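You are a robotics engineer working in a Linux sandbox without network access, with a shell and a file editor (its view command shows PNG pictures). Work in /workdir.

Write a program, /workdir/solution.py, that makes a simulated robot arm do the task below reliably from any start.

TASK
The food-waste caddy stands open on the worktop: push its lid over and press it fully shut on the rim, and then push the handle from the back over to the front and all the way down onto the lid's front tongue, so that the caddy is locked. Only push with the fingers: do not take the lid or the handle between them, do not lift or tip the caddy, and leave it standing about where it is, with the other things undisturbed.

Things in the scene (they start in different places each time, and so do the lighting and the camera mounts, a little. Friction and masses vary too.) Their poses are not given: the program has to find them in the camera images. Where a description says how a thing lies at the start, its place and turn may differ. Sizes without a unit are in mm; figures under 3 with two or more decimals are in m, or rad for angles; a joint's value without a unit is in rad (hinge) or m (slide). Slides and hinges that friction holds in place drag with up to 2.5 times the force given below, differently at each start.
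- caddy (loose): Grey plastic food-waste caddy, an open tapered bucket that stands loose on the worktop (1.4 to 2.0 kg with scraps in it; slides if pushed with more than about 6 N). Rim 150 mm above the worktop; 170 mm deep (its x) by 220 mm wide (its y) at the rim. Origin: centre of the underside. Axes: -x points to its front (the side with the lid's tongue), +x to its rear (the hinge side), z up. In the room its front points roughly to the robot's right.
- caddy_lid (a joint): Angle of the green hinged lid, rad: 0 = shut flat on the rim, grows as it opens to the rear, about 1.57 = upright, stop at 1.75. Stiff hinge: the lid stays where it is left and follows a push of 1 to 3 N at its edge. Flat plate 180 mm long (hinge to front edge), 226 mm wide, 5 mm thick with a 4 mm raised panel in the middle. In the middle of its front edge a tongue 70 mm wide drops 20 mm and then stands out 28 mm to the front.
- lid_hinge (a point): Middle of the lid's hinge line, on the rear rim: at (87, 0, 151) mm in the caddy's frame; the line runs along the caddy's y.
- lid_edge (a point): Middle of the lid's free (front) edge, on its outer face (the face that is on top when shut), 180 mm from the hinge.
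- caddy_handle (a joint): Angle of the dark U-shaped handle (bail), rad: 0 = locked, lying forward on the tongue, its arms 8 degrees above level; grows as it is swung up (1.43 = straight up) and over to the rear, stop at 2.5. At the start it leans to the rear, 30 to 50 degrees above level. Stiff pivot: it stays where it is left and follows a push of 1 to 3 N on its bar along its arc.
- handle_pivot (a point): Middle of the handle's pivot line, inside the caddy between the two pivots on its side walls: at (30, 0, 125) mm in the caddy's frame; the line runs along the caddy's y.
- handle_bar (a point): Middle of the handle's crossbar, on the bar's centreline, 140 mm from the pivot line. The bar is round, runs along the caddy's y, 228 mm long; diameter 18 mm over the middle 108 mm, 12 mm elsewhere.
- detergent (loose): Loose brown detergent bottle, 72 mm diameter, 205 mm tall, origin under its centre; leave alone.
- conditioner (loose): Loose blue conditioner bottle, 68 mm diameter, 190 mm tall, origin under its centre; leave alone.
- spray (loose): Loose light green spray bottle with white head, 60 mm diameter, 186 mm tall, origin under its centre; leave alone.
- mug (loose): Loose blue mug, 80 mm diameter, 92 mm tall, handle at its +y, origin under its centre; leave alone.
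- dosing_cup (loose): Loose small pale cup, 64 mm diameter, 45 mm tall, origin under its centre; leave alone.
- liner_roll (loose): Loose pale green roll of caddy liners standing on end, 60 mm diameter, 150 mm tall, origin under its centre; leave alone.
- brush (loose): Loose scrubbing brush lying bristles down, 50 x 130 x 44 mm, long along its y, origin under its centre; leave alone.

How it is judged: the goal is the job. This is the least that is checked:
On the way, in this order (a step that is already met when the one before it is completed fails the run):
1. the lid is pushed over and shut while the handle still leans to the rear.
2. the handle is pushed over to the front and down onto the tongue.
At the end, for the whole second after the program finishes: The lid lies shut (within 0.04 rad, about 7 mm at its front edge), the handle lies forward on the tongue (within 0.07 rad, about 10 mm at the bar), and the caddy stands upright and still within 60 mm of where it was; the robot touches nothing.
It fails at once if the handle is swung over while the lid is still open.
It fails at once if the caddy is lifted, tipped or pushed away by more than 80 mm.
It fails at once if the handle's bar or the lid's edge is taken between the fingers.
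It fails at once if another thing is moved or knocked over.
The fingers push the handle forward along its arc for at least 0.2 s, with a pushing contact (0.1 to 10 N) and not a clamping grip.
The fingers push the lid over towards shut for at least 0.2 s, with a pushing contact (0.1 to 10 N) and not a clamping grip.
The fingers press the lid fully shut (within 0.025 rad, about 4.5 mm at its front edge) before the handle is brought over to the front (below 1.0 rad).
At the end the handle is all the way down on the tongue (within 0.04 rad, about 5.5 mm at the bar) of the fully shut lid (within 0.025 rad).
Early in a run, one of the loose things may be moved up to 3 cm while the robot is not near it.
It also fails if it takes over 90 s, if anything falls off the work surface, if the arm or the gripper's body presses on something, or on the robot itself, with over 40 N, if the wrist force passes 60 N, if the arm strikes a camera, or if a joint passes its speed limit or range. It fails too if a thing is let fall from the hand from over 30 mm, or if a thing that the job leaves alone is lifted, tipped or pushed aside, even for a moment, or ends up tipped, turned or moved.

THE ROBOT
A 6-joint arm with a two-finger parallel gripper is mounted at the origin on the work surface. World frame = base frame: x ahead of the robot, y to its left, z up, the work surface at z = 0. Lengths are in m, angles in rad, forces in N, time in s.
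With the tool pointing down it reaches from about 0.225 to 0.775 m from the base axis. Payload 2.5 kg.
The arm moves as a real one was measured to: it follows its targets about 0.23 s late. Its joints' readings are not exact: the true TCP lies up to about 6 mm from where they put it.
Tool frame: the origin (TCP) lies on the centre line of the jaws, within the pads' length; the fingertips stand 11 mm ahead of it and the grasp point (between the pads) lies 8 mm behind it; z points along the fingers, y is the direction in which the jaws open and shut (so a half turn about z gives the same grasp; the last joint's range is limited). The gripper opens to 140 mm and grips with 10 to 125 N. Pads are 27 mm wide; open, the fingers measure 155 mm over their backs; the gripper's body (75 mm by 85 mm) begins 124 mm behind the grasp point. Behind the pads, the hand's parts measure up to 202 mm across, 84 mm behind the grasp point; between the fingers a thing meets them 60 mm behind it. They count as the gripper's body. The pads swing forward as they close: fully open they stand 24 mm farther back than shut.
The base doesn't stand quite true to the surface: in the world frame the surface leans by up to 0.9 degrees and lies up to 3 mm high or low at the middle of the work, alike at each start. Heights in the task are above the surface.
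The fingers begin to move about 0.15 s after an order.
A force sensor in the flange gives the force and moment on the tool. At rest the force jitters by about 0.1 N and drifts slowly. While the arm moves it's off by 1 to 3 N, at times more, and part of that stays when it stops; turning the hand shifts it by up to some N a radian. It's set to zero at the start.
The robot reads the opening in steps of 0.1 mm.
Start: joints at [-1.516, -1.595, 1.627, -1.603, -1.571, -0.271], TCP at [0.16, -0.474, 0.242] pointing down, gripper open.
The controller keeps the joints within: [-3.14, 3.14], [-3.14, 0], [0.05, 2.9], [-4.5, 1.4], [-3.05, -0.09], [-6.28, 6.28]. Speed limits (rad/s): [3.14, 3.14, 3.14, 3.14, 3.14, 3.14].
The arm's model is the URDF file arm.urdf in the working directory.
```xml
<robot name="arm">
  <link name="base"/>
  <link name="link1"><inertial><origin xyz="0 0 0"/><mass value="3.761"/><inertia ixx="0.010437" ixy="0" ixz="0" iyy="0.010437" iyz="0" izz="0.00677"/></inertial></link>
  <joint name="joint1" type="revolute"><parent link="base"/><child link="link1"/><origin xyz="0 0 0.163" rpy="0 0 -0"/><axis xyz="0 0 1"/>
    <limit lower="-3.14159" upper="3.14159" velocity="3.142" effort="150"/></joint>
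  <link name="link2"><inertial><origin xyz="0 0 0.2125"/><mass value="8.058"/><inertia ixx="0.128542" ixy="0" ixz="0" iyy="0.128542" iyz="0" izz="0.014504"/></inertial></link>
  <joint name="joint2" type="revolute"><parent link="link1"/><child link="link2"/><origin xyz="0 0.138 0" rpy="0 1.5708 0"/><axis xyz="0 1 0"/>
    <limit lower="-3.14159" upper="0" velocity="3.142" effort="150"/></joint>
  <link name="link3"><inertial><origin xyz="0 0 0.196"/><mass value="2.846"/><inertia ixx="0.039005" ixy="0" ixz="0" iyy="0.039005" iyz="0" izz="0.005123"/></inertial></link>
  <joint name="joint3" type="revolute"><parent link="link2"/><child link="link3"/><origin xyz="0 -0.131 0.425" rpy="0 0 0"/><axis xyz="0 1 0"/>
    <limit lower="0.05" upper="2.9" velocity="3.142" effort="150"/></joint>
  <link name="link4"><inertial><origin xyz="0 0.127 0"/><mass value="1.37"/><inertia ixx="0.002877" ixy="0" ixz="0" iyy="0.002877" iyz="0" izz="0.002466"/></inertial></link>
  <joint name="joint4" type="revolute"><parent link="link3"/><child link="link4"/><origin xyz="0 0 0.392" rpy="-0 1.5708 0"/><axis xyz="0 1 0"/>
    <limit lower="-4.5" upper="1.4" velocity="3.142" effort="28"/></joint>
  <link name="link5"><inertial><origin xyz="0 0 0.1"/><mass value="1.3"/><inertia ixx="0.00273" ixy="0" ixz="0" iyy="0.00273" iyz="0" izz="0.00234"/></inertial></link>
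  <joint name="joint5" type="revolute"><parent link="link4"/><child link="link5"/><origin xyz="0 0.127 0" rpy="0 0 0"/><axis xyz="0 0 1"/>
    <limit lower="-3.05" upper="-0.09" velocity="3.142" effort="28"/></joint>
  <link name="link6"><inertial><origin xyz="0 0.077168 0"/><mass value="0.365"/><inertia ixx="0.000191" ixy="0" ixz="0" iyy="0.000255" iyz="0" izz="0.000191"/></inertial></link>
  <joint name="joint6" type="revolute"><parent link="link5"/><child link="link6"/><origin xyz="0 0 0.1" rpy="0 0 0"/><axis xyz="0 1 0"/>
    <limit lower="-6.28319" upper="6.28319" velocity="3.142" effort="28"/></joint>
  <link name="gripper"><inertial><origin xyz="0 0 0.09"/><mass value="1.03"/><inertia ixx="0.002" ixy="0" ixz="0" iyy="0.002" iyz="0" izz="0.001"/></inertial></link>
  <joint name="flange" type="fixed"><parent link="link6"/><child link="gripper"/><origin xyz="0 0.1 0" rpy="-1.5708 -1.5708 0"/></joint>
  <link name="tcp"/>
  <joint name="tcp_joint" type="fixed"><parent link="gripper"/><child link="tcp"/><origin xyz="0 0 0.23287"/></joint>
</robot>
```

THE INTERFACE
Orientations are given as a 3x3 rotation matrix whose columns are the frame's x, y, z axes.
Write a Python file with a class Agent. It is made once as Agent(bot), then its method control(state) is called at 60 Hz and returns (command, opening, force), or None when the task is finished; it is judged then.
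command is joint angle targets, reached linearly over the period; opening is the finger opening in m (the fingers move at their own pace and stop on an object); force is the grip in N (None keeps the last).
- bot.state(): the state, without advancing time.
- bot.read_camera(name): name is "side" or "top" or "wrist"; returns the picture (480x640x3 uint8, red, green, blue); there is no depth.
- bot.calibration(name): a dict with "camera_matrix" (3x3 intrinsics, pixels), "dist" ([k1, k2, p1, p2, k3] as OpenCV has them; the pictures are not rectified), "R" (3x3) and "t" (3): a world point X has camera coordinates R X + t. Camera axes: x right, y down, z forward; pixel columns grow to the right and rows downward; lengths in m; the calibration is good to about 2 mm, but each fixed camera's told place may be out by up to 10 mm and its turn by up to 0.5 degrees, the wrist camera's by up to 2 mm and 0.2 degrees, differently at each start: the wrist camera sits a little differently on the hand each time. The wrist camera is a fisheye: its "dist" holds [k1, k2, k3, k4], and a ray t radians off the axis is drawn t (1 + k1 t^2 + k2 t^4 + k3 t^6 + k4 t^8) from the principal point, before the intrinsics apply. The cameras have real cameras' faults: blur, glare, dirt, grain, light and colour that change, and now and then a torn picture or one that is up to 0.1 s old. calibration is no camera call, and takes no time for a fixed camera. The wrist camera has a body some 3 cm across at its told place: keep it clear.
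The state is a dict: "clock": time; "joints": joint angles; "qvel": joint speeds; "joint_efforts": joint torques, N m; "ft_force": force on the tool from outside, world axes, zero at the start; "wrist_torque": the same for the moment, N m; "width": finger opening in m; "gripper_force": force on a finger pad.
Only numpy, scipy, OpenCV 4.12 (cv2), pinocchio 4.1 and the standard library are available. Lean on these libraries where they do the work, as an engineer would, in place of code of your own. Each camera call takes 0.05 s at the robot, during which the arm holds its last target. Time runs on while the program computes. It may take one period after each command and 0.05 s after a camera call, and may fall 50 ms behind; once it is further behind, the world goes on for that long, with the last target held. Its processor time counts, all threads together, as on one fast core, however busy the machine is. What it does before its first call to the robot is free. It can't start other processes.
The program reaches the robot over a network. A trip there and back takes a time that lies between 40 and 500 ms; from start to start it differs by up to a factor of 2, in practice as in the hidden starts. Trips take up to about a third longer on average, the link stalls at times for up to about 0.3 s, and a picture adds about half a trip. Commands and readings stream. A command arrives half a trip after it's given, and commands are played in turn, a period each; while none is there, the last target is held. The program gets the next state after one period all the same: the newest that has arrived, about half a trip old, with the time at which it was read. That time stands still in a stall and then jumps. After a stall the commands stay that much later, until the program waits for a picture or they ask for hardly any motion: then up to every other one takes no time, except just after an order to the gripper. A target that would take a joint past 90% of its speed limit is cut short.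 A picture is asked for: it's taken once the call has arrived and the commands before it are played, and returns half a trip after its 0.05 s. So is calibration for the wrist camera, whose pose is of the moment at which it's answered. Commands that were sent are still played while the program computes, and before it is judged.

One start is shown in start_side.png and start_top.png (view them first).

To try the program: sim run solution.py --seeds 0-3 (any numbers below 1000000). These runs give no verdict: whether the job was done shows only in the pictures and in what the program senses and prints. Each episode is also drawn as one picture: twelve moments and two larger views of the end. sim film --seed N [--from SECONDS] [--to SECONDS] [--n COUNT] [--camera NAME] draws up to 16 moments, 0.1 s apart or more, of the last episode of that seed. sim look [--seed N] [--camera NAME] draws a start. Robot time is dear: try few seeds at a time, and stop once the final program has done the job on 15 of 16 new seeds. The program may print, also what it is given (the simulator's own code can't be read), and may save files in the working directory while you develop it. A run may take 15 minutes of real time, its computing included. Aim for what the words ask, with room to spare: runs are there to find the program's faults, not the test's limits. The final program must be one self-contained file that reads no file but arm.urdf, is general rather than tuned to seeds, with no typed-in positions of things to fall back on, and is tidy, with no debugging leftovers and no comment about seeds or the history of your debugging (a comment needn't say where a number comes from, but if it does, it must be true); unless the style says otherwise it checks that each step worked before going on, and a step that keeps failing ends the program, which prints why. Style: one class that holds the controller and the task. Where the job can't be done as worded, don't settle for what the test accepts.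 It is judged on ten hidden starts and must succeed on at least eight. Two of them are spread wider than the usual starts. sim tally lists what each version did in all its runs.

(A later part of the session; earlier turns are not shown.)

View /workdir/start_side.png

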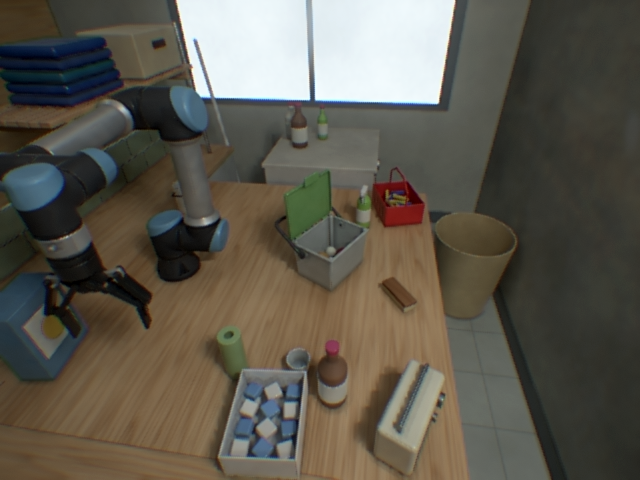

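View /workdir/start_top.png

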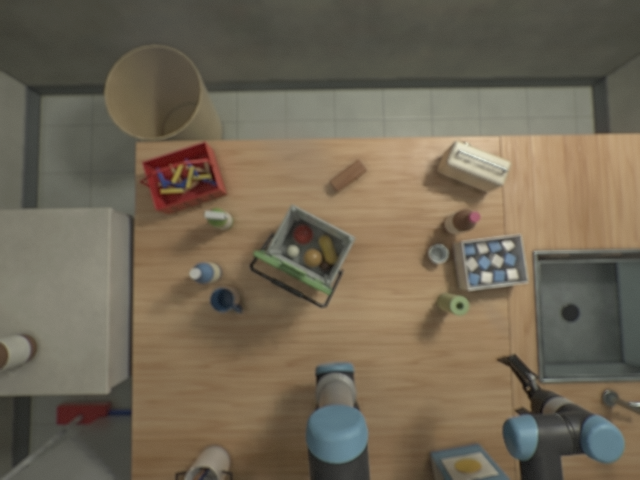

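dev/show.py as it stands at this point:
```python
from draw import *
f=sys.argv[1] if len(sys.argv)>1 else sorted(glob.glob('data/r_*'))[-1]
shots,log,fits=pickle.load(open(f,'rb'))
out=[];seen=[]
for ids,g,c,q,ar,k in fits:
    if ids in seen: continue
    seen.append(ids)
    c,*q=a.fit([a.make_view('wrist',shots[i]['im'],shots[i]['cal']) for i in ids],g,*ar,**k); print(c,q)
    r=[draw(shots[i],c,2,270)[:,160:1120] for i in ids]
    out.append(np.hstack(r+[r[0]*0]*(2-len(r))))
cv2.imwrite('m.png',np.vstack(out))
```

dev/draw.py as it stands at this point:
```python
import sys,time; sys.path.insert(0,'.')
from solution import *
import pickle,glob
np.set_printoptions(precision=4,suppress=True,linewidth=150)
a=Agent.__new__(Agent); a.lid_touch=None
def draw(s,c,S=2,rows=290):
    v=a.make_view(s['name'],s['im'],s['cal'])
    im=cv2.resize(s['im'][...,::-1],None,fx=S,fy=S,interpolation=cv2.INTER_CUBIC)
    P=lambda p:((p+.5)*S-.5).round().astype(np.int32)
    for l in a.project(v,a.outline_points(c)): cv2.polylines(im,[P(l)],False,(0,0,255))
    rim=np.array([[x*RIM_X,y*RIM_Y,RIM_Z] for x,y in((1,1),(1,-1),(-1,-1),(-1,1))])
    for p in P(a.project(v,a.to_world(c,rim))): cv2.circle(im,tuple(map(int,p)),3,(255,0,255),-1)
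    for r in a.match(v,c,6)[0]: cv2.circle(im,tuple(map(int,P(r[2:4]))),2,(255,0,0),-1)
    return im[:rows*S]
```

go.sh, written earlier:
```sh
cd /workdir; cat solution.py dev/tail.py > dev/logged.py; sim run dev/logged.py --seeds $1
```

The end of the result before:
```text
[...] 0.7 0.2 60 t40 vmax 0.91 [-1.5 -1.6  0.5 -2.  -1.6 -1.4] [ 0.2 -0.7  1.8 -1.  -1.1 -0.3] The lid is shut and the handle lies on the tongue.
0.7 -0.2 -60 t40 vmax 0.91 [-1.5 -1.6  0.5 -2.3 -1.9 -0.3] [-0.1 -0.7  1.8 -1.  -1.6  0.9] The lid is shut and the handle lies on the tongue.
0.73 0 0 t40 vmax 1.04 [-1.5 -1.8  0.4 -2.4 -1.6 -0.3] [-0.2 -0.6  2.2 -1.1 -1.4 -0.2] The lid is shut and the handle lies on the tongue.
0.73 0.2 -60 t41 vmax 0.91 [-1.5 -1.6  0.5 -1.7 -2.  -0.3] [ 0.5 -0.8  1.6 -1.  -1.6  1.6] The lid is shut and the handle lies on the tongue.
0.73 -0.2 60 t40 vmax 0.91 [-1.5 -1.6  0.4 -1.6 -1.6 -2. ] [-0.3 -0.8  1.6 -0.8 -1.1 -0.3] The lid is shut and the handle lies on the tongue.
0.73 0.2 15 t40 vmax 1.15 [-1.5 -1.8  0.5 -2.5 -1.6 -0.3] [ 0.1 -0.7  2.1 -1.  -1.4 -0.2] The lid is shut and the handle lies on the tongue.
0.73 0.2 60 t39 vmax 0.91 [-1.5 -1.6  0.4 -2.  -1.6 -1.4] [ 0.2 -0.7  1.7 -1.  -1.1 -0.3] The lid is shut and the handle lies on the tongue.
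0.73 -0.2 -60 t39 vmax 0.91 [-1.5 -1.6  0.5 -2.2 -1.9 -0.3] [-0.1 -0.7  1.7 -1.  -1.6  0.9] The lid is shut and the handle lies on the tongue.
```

```bash
cd /workdir; for s in 47 28 11 43; do bash dev/go.sh $s-$s; done
```

```text
seed 47: ran (55.83 s, 1.33 s of it while the program computed)
  peaks (forces smoothed over 0.04 s; joint_speed as a share of its limit): {'wrist_N': 8.98, 'joint_speed': 0.27}
  printed:
    fit t=6.4 [0.682, -0.0681, -0.0009, -0.0017, 0.0003, 2.6517, 1.719, 2.2587] [0.74]
    fit t=23.1 [0.6795, -0.0682, 0.0014, -0.0002, -0.0002, 2.6485, -0.0171, 2.2405] [0.86]
    Lid pressed: firm stop, seen at -0.017 rad.
    fit t=37.0 [0.6792, -0.0693, 0.0018, 0.0003, -0.0008, 2.6483, -0.0004, 0.7992] [0.9]
    fit t=53.9 [0.6788, -0.0689, 0.0064, -0.0004, -0.0004, 2.6479, -0.0002, -0.0316] [0.91]
    Handle pressed: stop +0.3 mm from the locked height, seen at -0.032 rad.
    The lid is shut and the handle lies on the tongue.
    data/r_220225131.pkl
seed 47 drawn, picture: /workdir/pics/film_6_47.png
1 run
seed 28: ran (59.59 s, 1.67 s of it while the program computed)
  peaks (forces smoothed over 0.04 s; joint_speed as a share of its limit): {'wrist_N': 10.41, 'joint_speed': 0.28}
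  printed:
    fit t=7.1 [0.5045, 0.2032, 0.0087, -0.0006, -0.0008, 3.0453, 1.6434, 2.3204] [0.74]
    fit t=27.3 [0.4975, 0.2024, 0.0046, 0.0002, 0.0, 3.041, -0.0149, 2.2465] [0.88]
    Lid pressed: firm stop, seen at -0.015 rad.
    fit t=41.2 [0.4977, 0.2012, 0.0033, -0.0005, -0.0007, 3.0427, -0.0003, 0.7924] [0.95]
    fit t=57.5 [0.497, 0.2012, 0.0082, -0.0007, -0.0, 3.0422, -0.0, -0.0353] [0.93]
    Handle pressed: stop +0.4 mm from the locked height, seen at -0.035 rad.
    The lid is shut and the handle lies on the tongue.
    data/r_220292104.pkl
seed 28 drawn, picture: /workdir/pics/film_7_28.png
1 run
seed 11: ran (60.23 s, 1.57 s of it while the program computed)
  peaks (forces smoothed over 0.04 s; joint_speed as a share of its limit): {'wrist_N': 10.08, 'joint_speed': 0.27}
  printed:
    fit t=6.5 [0.5542, -0.0551, 0.008, -0.0011, -0.0004, 2.2048, 1.6367, 2.5128] [0.9]
    fit t=27.3 [0.5504, -0.0517, 0.0027, -0.0003, 0.0, 2.2015, -0.0124, 2.4345] [0.82]
    Lid pressed: firm stop, seen at -0.012 rad.
    fit t=41.8 [0.5499, -0.0524, 0.0019, -0.0001, -0.0008, 2.2011, -0.0003, 0.8186] [0.88]
    fit t=58.1 [0.5494, -0.0515, 0.0081, -0.0005, -0.0001, 2.2011, 0.0, -0.0598] [0.9]
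    Handle pressed: stop -0.0 mm from the locked height, seen at -0.060 rad.
    The lid is shut and the handle lies on the tongue.
    data/r_220353786.pkl
seed 11 drawn, picture: /workdir/pics/film_8_11.png
1 run
seed 43: ran (55.54 s, 1.35 s of it while the program computed)
  peaks (forces smoothed over 0.04 s; joint_speed as a share of its limit): {'wrist_N': 9.96, 'joint_speed': 0.27}
  printed:
    fit t=5.8 [0.5842, -0.1927, 0.0021, 0.0002, -0.0001, -2.8968, 1.6635, 2.1943] [0.66]
    fit t=24.1 [0.586, -0.1933, 0.0019, -0.0003, -0.0001, -2.8979, 0.0134, 2.2156] [0.84]
    Lid pressed: firm stop, seen at 0.013 rad.
    fit t=37.7 [0.5866, -0.1942, 0.0024, 0.0004, -0.0002, -2.8958, -0.0, 0.783] [0.91]
    fit t=53.6 [0.5854, -0.1947, 0.0093, -0.0002, 0.0001, -2.8967, 0.0001, -0.0448] [0.89]
    Handle pressed: stop +0.6 mm from the locked height, seen at -0.045 rad.
    The lid is shut and the handle lies on the tongue.
    data/r_220409103.pkl
seed 43 drawn, picture: /workdir/pics/film_9_43.png
1 run
```

View /workdir/pics/film_7_28.png

```bash
cd /workdir; python3 dev/show.py data/r_220292104.pkl; cat > dev/forces.py <<'EOF'
from draw import *
import itertools
for f in sorted(glob.glob('data/r_*'))[int(sys.argv[1]):]:
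    shots,log,fits=pickle.load(open(f,'rb')); o=[]
    for n,g in itertools.groupby(enumerate(log),lambda e:e[1][3]):
        g=list(g); i=g[0][0]
        if n.endswith('sweep') or n.endswith('press'):
            F=np.array([e[1][1]['ft_force'] for e in g])-np.mean([l[1]['ft_force'] for l in log[i-4:i]],0)
            F=gaussian_filter1d(F,3,axis=0)
            if n.endswith('press'): o.append('%s %.1fs drag %.1f'%(n,len(g)/60,np.percentile(F[:,2],75)))
            else: o.append('%s hor %.1f up %.1f'%(n[:9],np.linalg.norm(F[:,:2],axis=1).max(),-F[:,2].min()))
        if n.endswith('settle') and len(g)>120: o.append('LONG '+n)
    print(' | '.join(o))
EOF
python3 dev/forces.py 1
```

View /workdir/m.png

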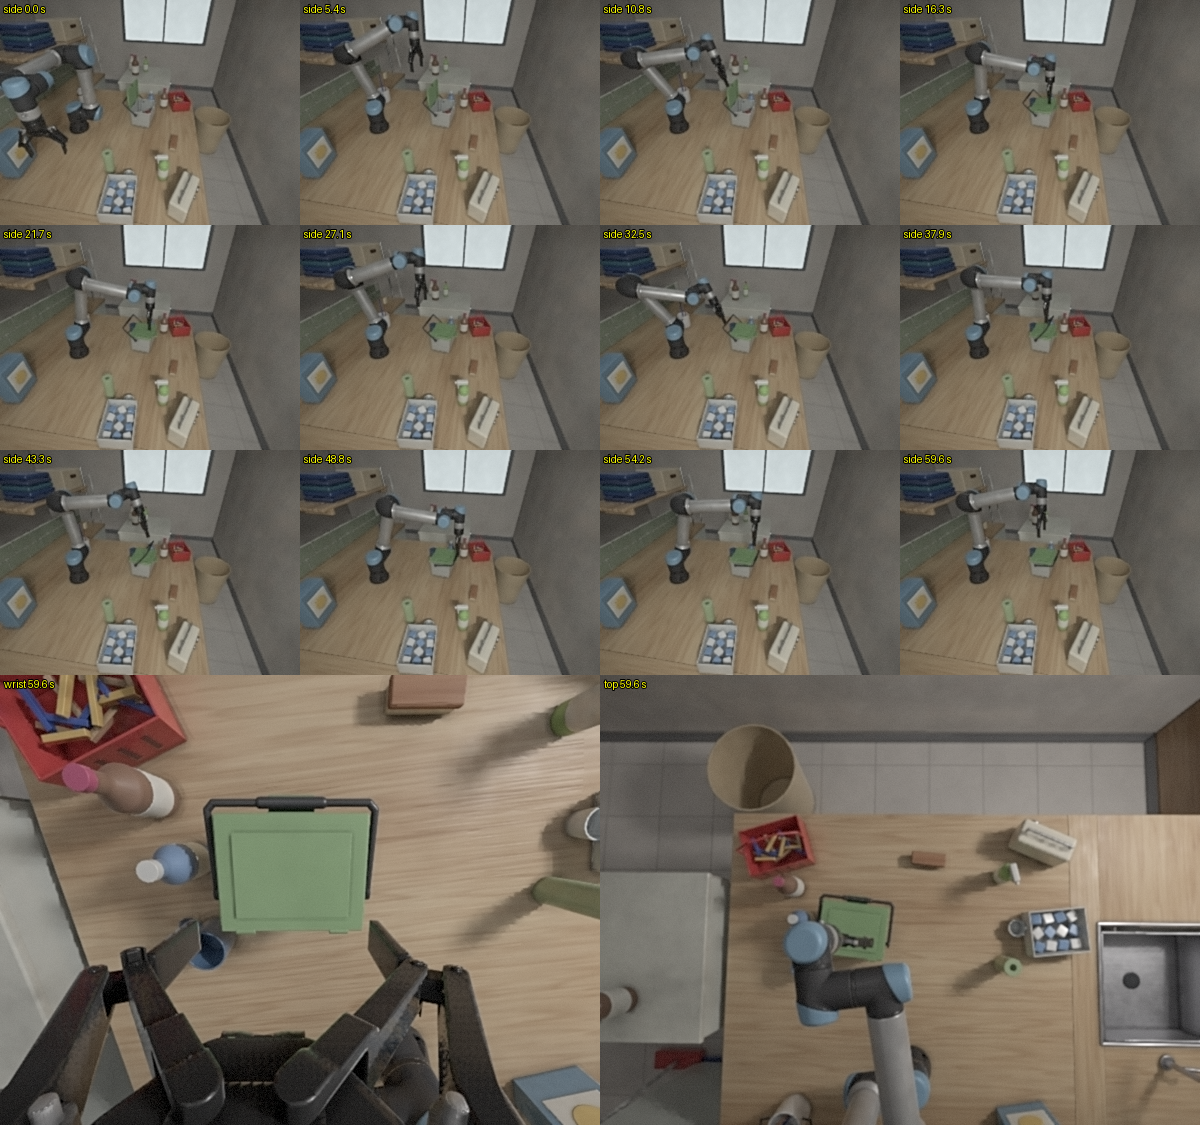

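```text
[ 0.5045  0.2032  0.0087 -0.0006 -0.0008  3.0453  1.6434  2.3204] [np.float64(0.7416666666666667)]
[ 0.4975  0.2024  0.0046  0.0002  0.      3.041  -0.0149  2.2465] [np.float64(0.875)]
[ 0.4979  0.2012  0.0036 -0.0005 -0.0002  3.0425 -0.0205  0.7932] [np.float64(0.9528301886792453)]
[ 0.497   0.2012  0.0082 -0.0007 -0.      3.0422 -0.0004 -0.0353] [np.float64(0.9339622641509434)]
shut_lid/ hor 2.8 up 0.9 | shut_lid/press 5.9s drag 1.4 | raise_han hor 2.4 up 2.3 | lower_han hor 1.7 up 0.3 | lower_handle/press 3.1s drag 1.3
run/shut_ hor 3.1 up 0.5 | run/shut_lid/press 3.9s drag 1.6 | run/raise hor 4.3 up 3.2 | run/lower hor 2.7 up -0.1 | run/lower_handle/press 4.2s drag 1.6 | press 4.3s drag 0.5 | press 2.7s drag 0.1 | press 1.9s drag 0.1 | press 1.9s drag -0.0 | press 1.9s drag 0.1
shut_lid/ hor 2.7 up 0.5 | shut_lid/press 1.6s drag 0.6 | raise_han hor 3.3 up 3.3 | lower_han hor 2.2 up 0.3 | lower_handle/press 4.3s drag 2.2
shut_lid/ hor 3.0 up 0.5 | shut_lid/press 5.3s drag 1.7 | raise_han hor 2.4 up 2.7 | lower_han hor 1.8 up 0.1 | lower_handle/press 3.7s drag 2.0
shut_lid/ hor 3.1 up 1.0 | shut_lid/press 6.3s drag 1.4 | raise_han hor 2.2 up 2.7 | lower_han hor 1.5 up 0.3 | lower_handle/press 3.8s drag 1.5
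shut_lid/ hor 3.1 up 0.2 | shut_lid/press 3.3s drag 1.2 | raise_han hor 3.0 up 2.4 | lower_han hor 2.3 up 0.4 | lower_handle/press 3.5s drag 1.9
```

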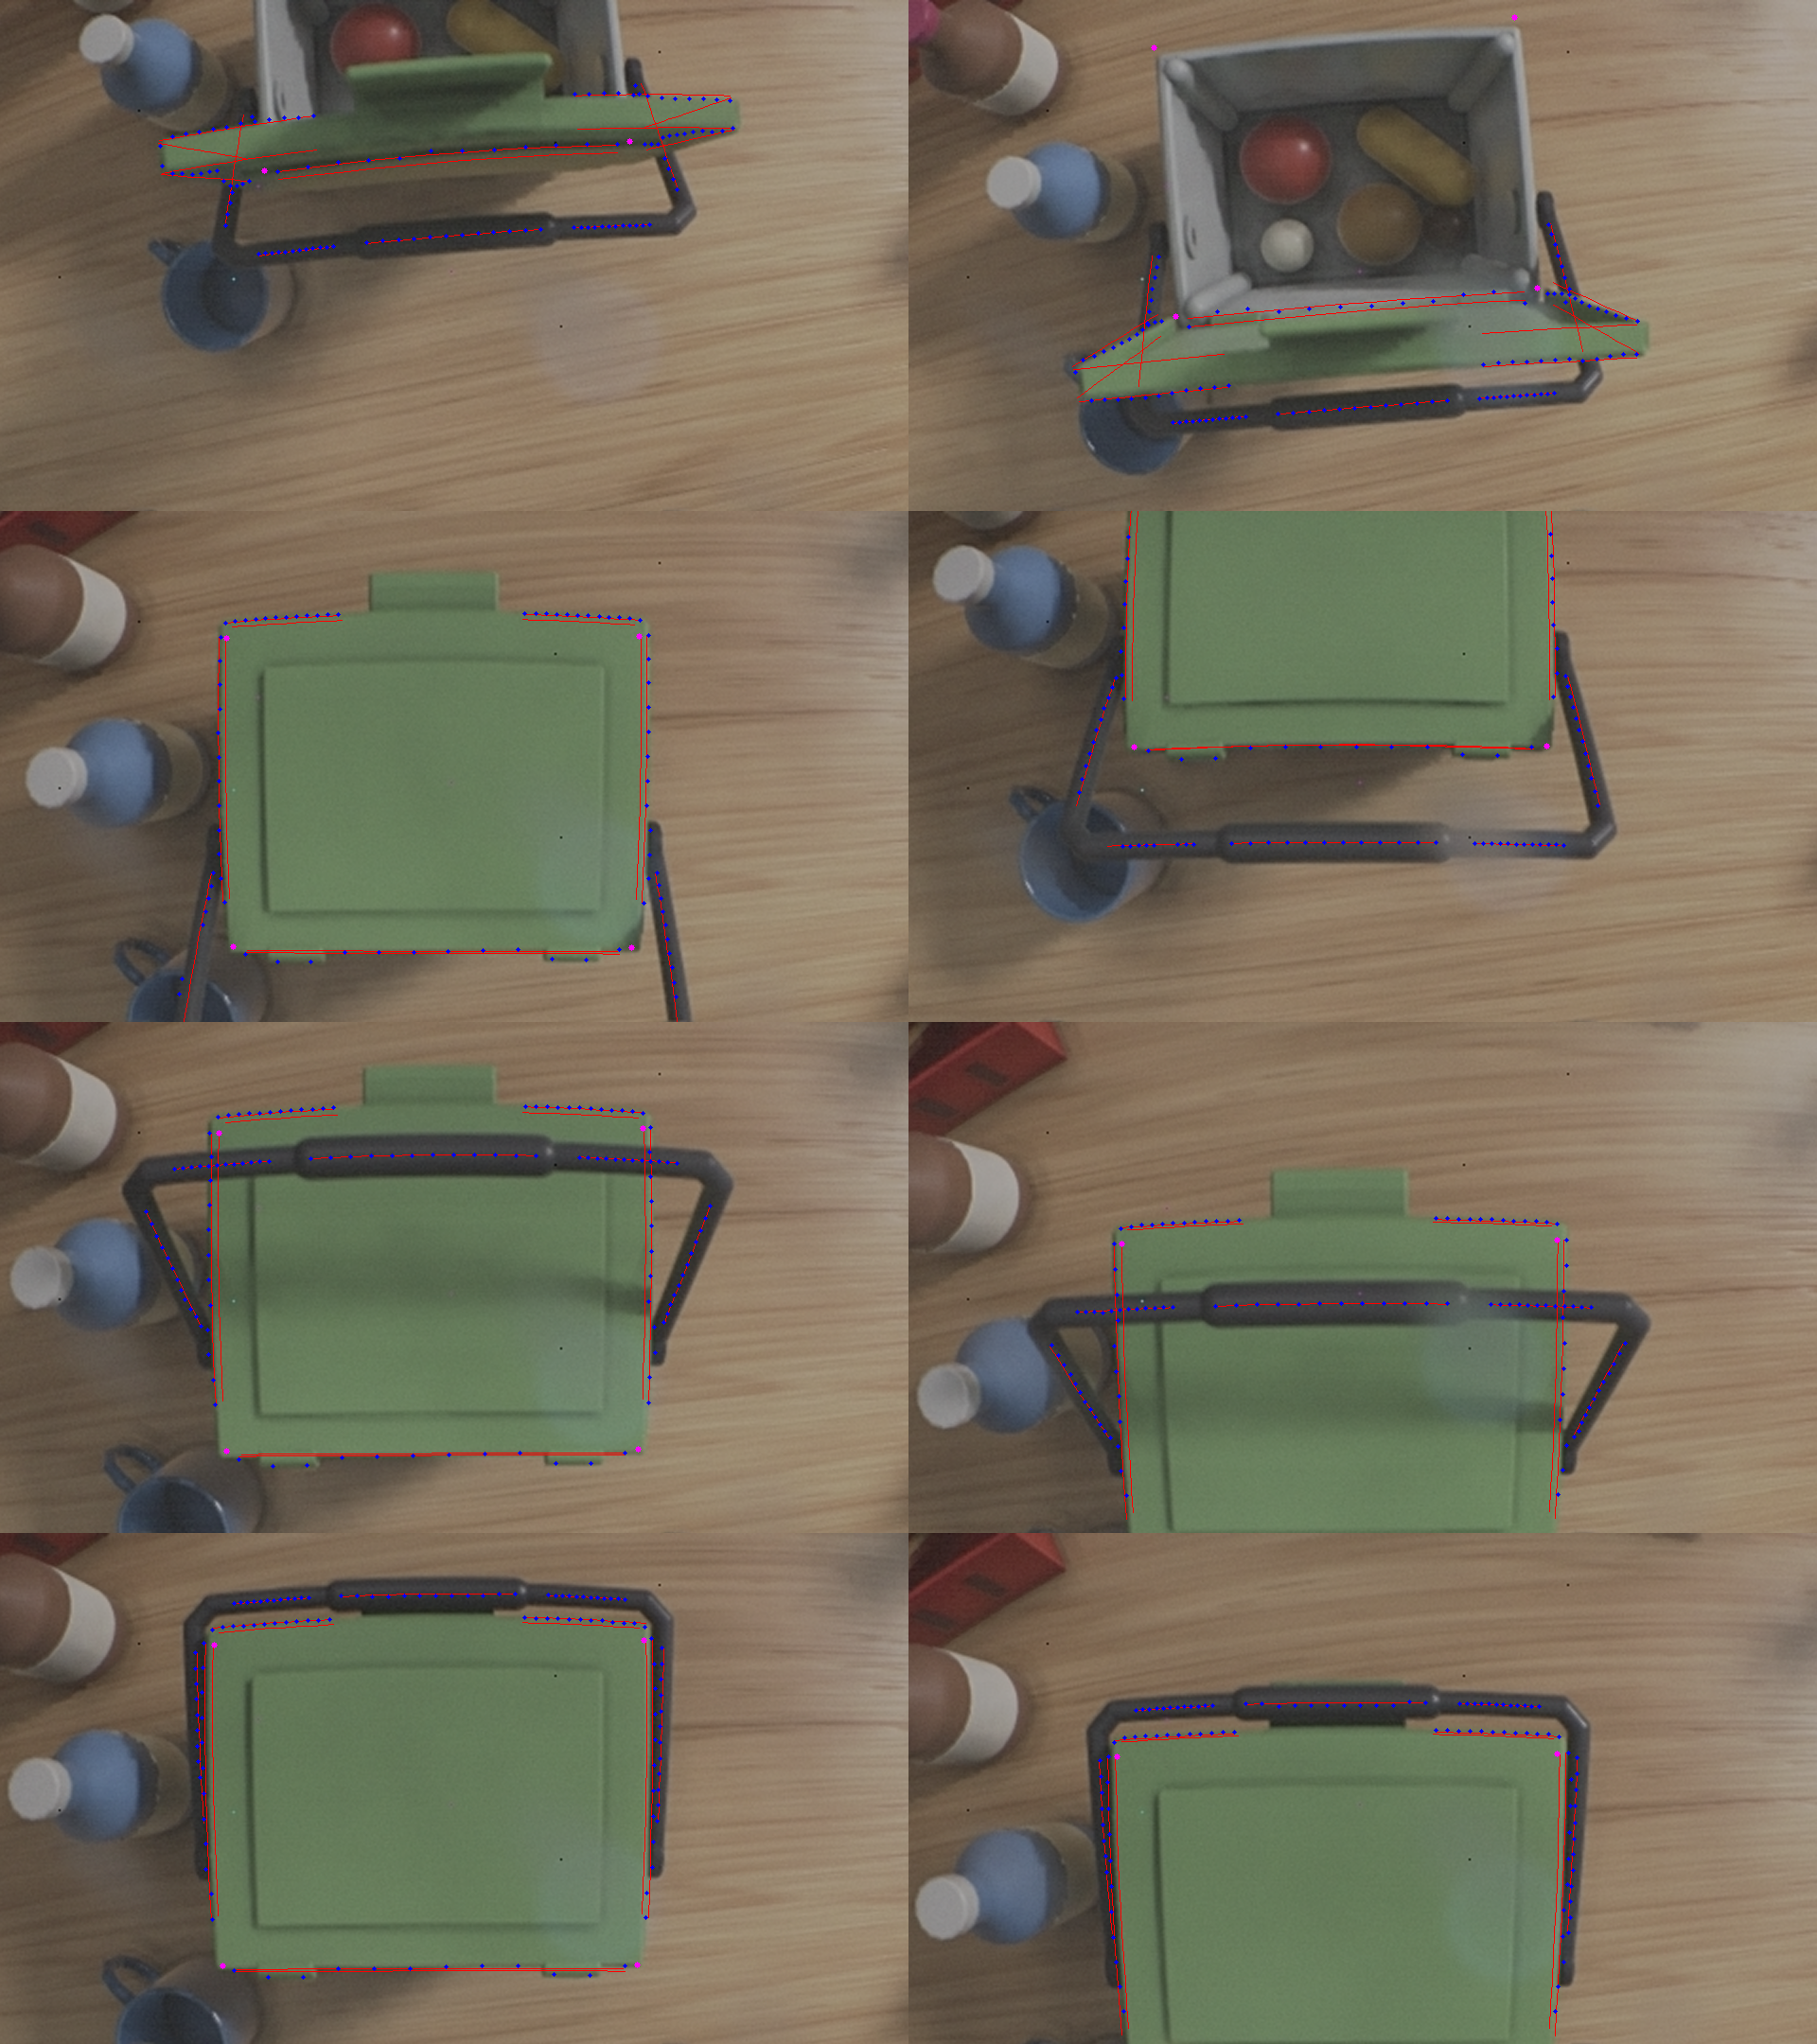

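```bash
cd /workdir; cat > dev/marg.py <<'EOF'
from draw import *
a.model=pin.buildModelFromUrdf('arm.urdf');a.data=a.model.createData();a.tcp=a.model.getFrameId('tcp')
for f in sorted(glob.glob('data/r_*'))[int(sys.argv[1]):]:
    shots,log,fits=pickle.load(open(f,'rb'))
    z=lambda q:a.forward(q).act(np.array([0,0,TIP_AHEAD]))[2]
    sw=[z(q) for q,st,c,n in log if n.endswith('shut_lid/sweep')]; pr=[z(st['joints']) for q,st,c,n in log if 'shut_lid/press' in n]
    E=[]
    for q,st,c,n in log[::5]: a.forward(q); E.append(a.data.oMi[3].translation.copy())
    E=np.array(E); err=max(np.abs(st['joints']-q).max() for (q,st,c,n),nx in zip(log,log[1:]) if n.endswith('settle') and not nx[3].endswith('settle'))
    print(f,'sweep ends %.1f mm above stop; touch Z %.1f, first-fit Z %.1f; rearmost elbow'%(1e3*(sw[-1]-min(pr)),1e3*(min(pr)-.156),1e3*fits[0][2][2]),E[E[:,0].argmin()],'settle err %.4f'%err)
s=shots[1]; cal=s['cal']
im=cv2.resize(s['im'][:320,:280,::-1],None,fx=3,fy=3,interpolation=cv2.INTER_CUBIC)
v=a.make_view('side',s['im'],cal)
for x,col in ((-.3,(0,0,255)),(-.4,(0,255,255)),(-.5,(0,255,0)),(-.6,(255,0,0))):
    for zz in (0,.45,.6):
        p=a.project(v,np.array([[x,-.2,zz],[x,.7,zz]]))*3; cv2.line(im,*[tuple(map(int,k)) for k in p],col,1); cv2.putText(im,f'{x},{zz}',tuple(map(int,p[1])),0,.4,col)
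cv2.imwrite('m.png',im)
EOF
python3 dev/marg.py 1; sim tally
```

View /workdir/m.png

```text
data/r_219680918.pkl sweep ends 10.0 mm above stop; touch Z 3.6, first-fit Z 3.1; rearmost elbow [-0.2133  0.0628  0.5252] settle err 0.0011
data/r_220022898.pkl sweep ends 6.7 mm above stop; touch Z 4.0, first-fit Z 3.5; rearmost elbow [-0.1841 -0.0457  0.5434] settle err 0.0013
data/r_220225131.pkl sweep ends 1.4 mm above stop; touch Z 4.6, first-fit Z -0.9; rearmost elbow [-0.0943  0.0198  0.577 ] settle err 0.0009
data/r_220292104.pkl sweep ends 10.3 mm above stop; touch Z 5.3, first-fit Z 8.7; rearmost elbow [-0.2012 -0.087   0.5272] settle err 0.0010
data/r_220353786.pkl sweep ends 11.7 mm above stop; touch Z 3.3, first-fit Z 8.0; rearmost elbow [-0.096  -0.0134  0.5769] settle err 0.0012
data/r_220409103.pkl sweep ends 5.9 mm above stop; touch Z 3.2, first-fit Z 2.1; rearmost elbow [-0.0492  0.1156  0.5691] settle err 0.0009
version 1, dev/probe.py: 1 runs, on seeds 0; peak wrist force 1 N, highest fall 0 mm, largest shift of a thing to be left alone 0 mm
version 2, dev/logged.py: 1 runs, on seeds 1; peak wrist force 6 N, highest fall 0 mm, largest shift of a thing to be left alone 0 mm
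version 3, dev/logged.py: 1 runs, on seeds 2; peak wrist force 1 N, highest fall 0 mm, largest shift of a thing to be left alone 0 mm
version 4, dev/logged.py: 1 runs, on seeds 2; peak wrist force 10 N, highest fall 0 mm, largest shift of a thing to be left alone 0 mm
version 5, dev/logged.py: 1 runs, on seeds 0; peak wrist force 11 N, highest fall 0 mm, largest shift of a thing to be left alone 0 mm
version 6, dev/logged.py: 4 runs, on seeds 11,28,43,47; peak wrist force 10 N, highest fall 0 mm, largest shift of a thing to be left alone 0 mm
The program as it stands hasn't run.
```

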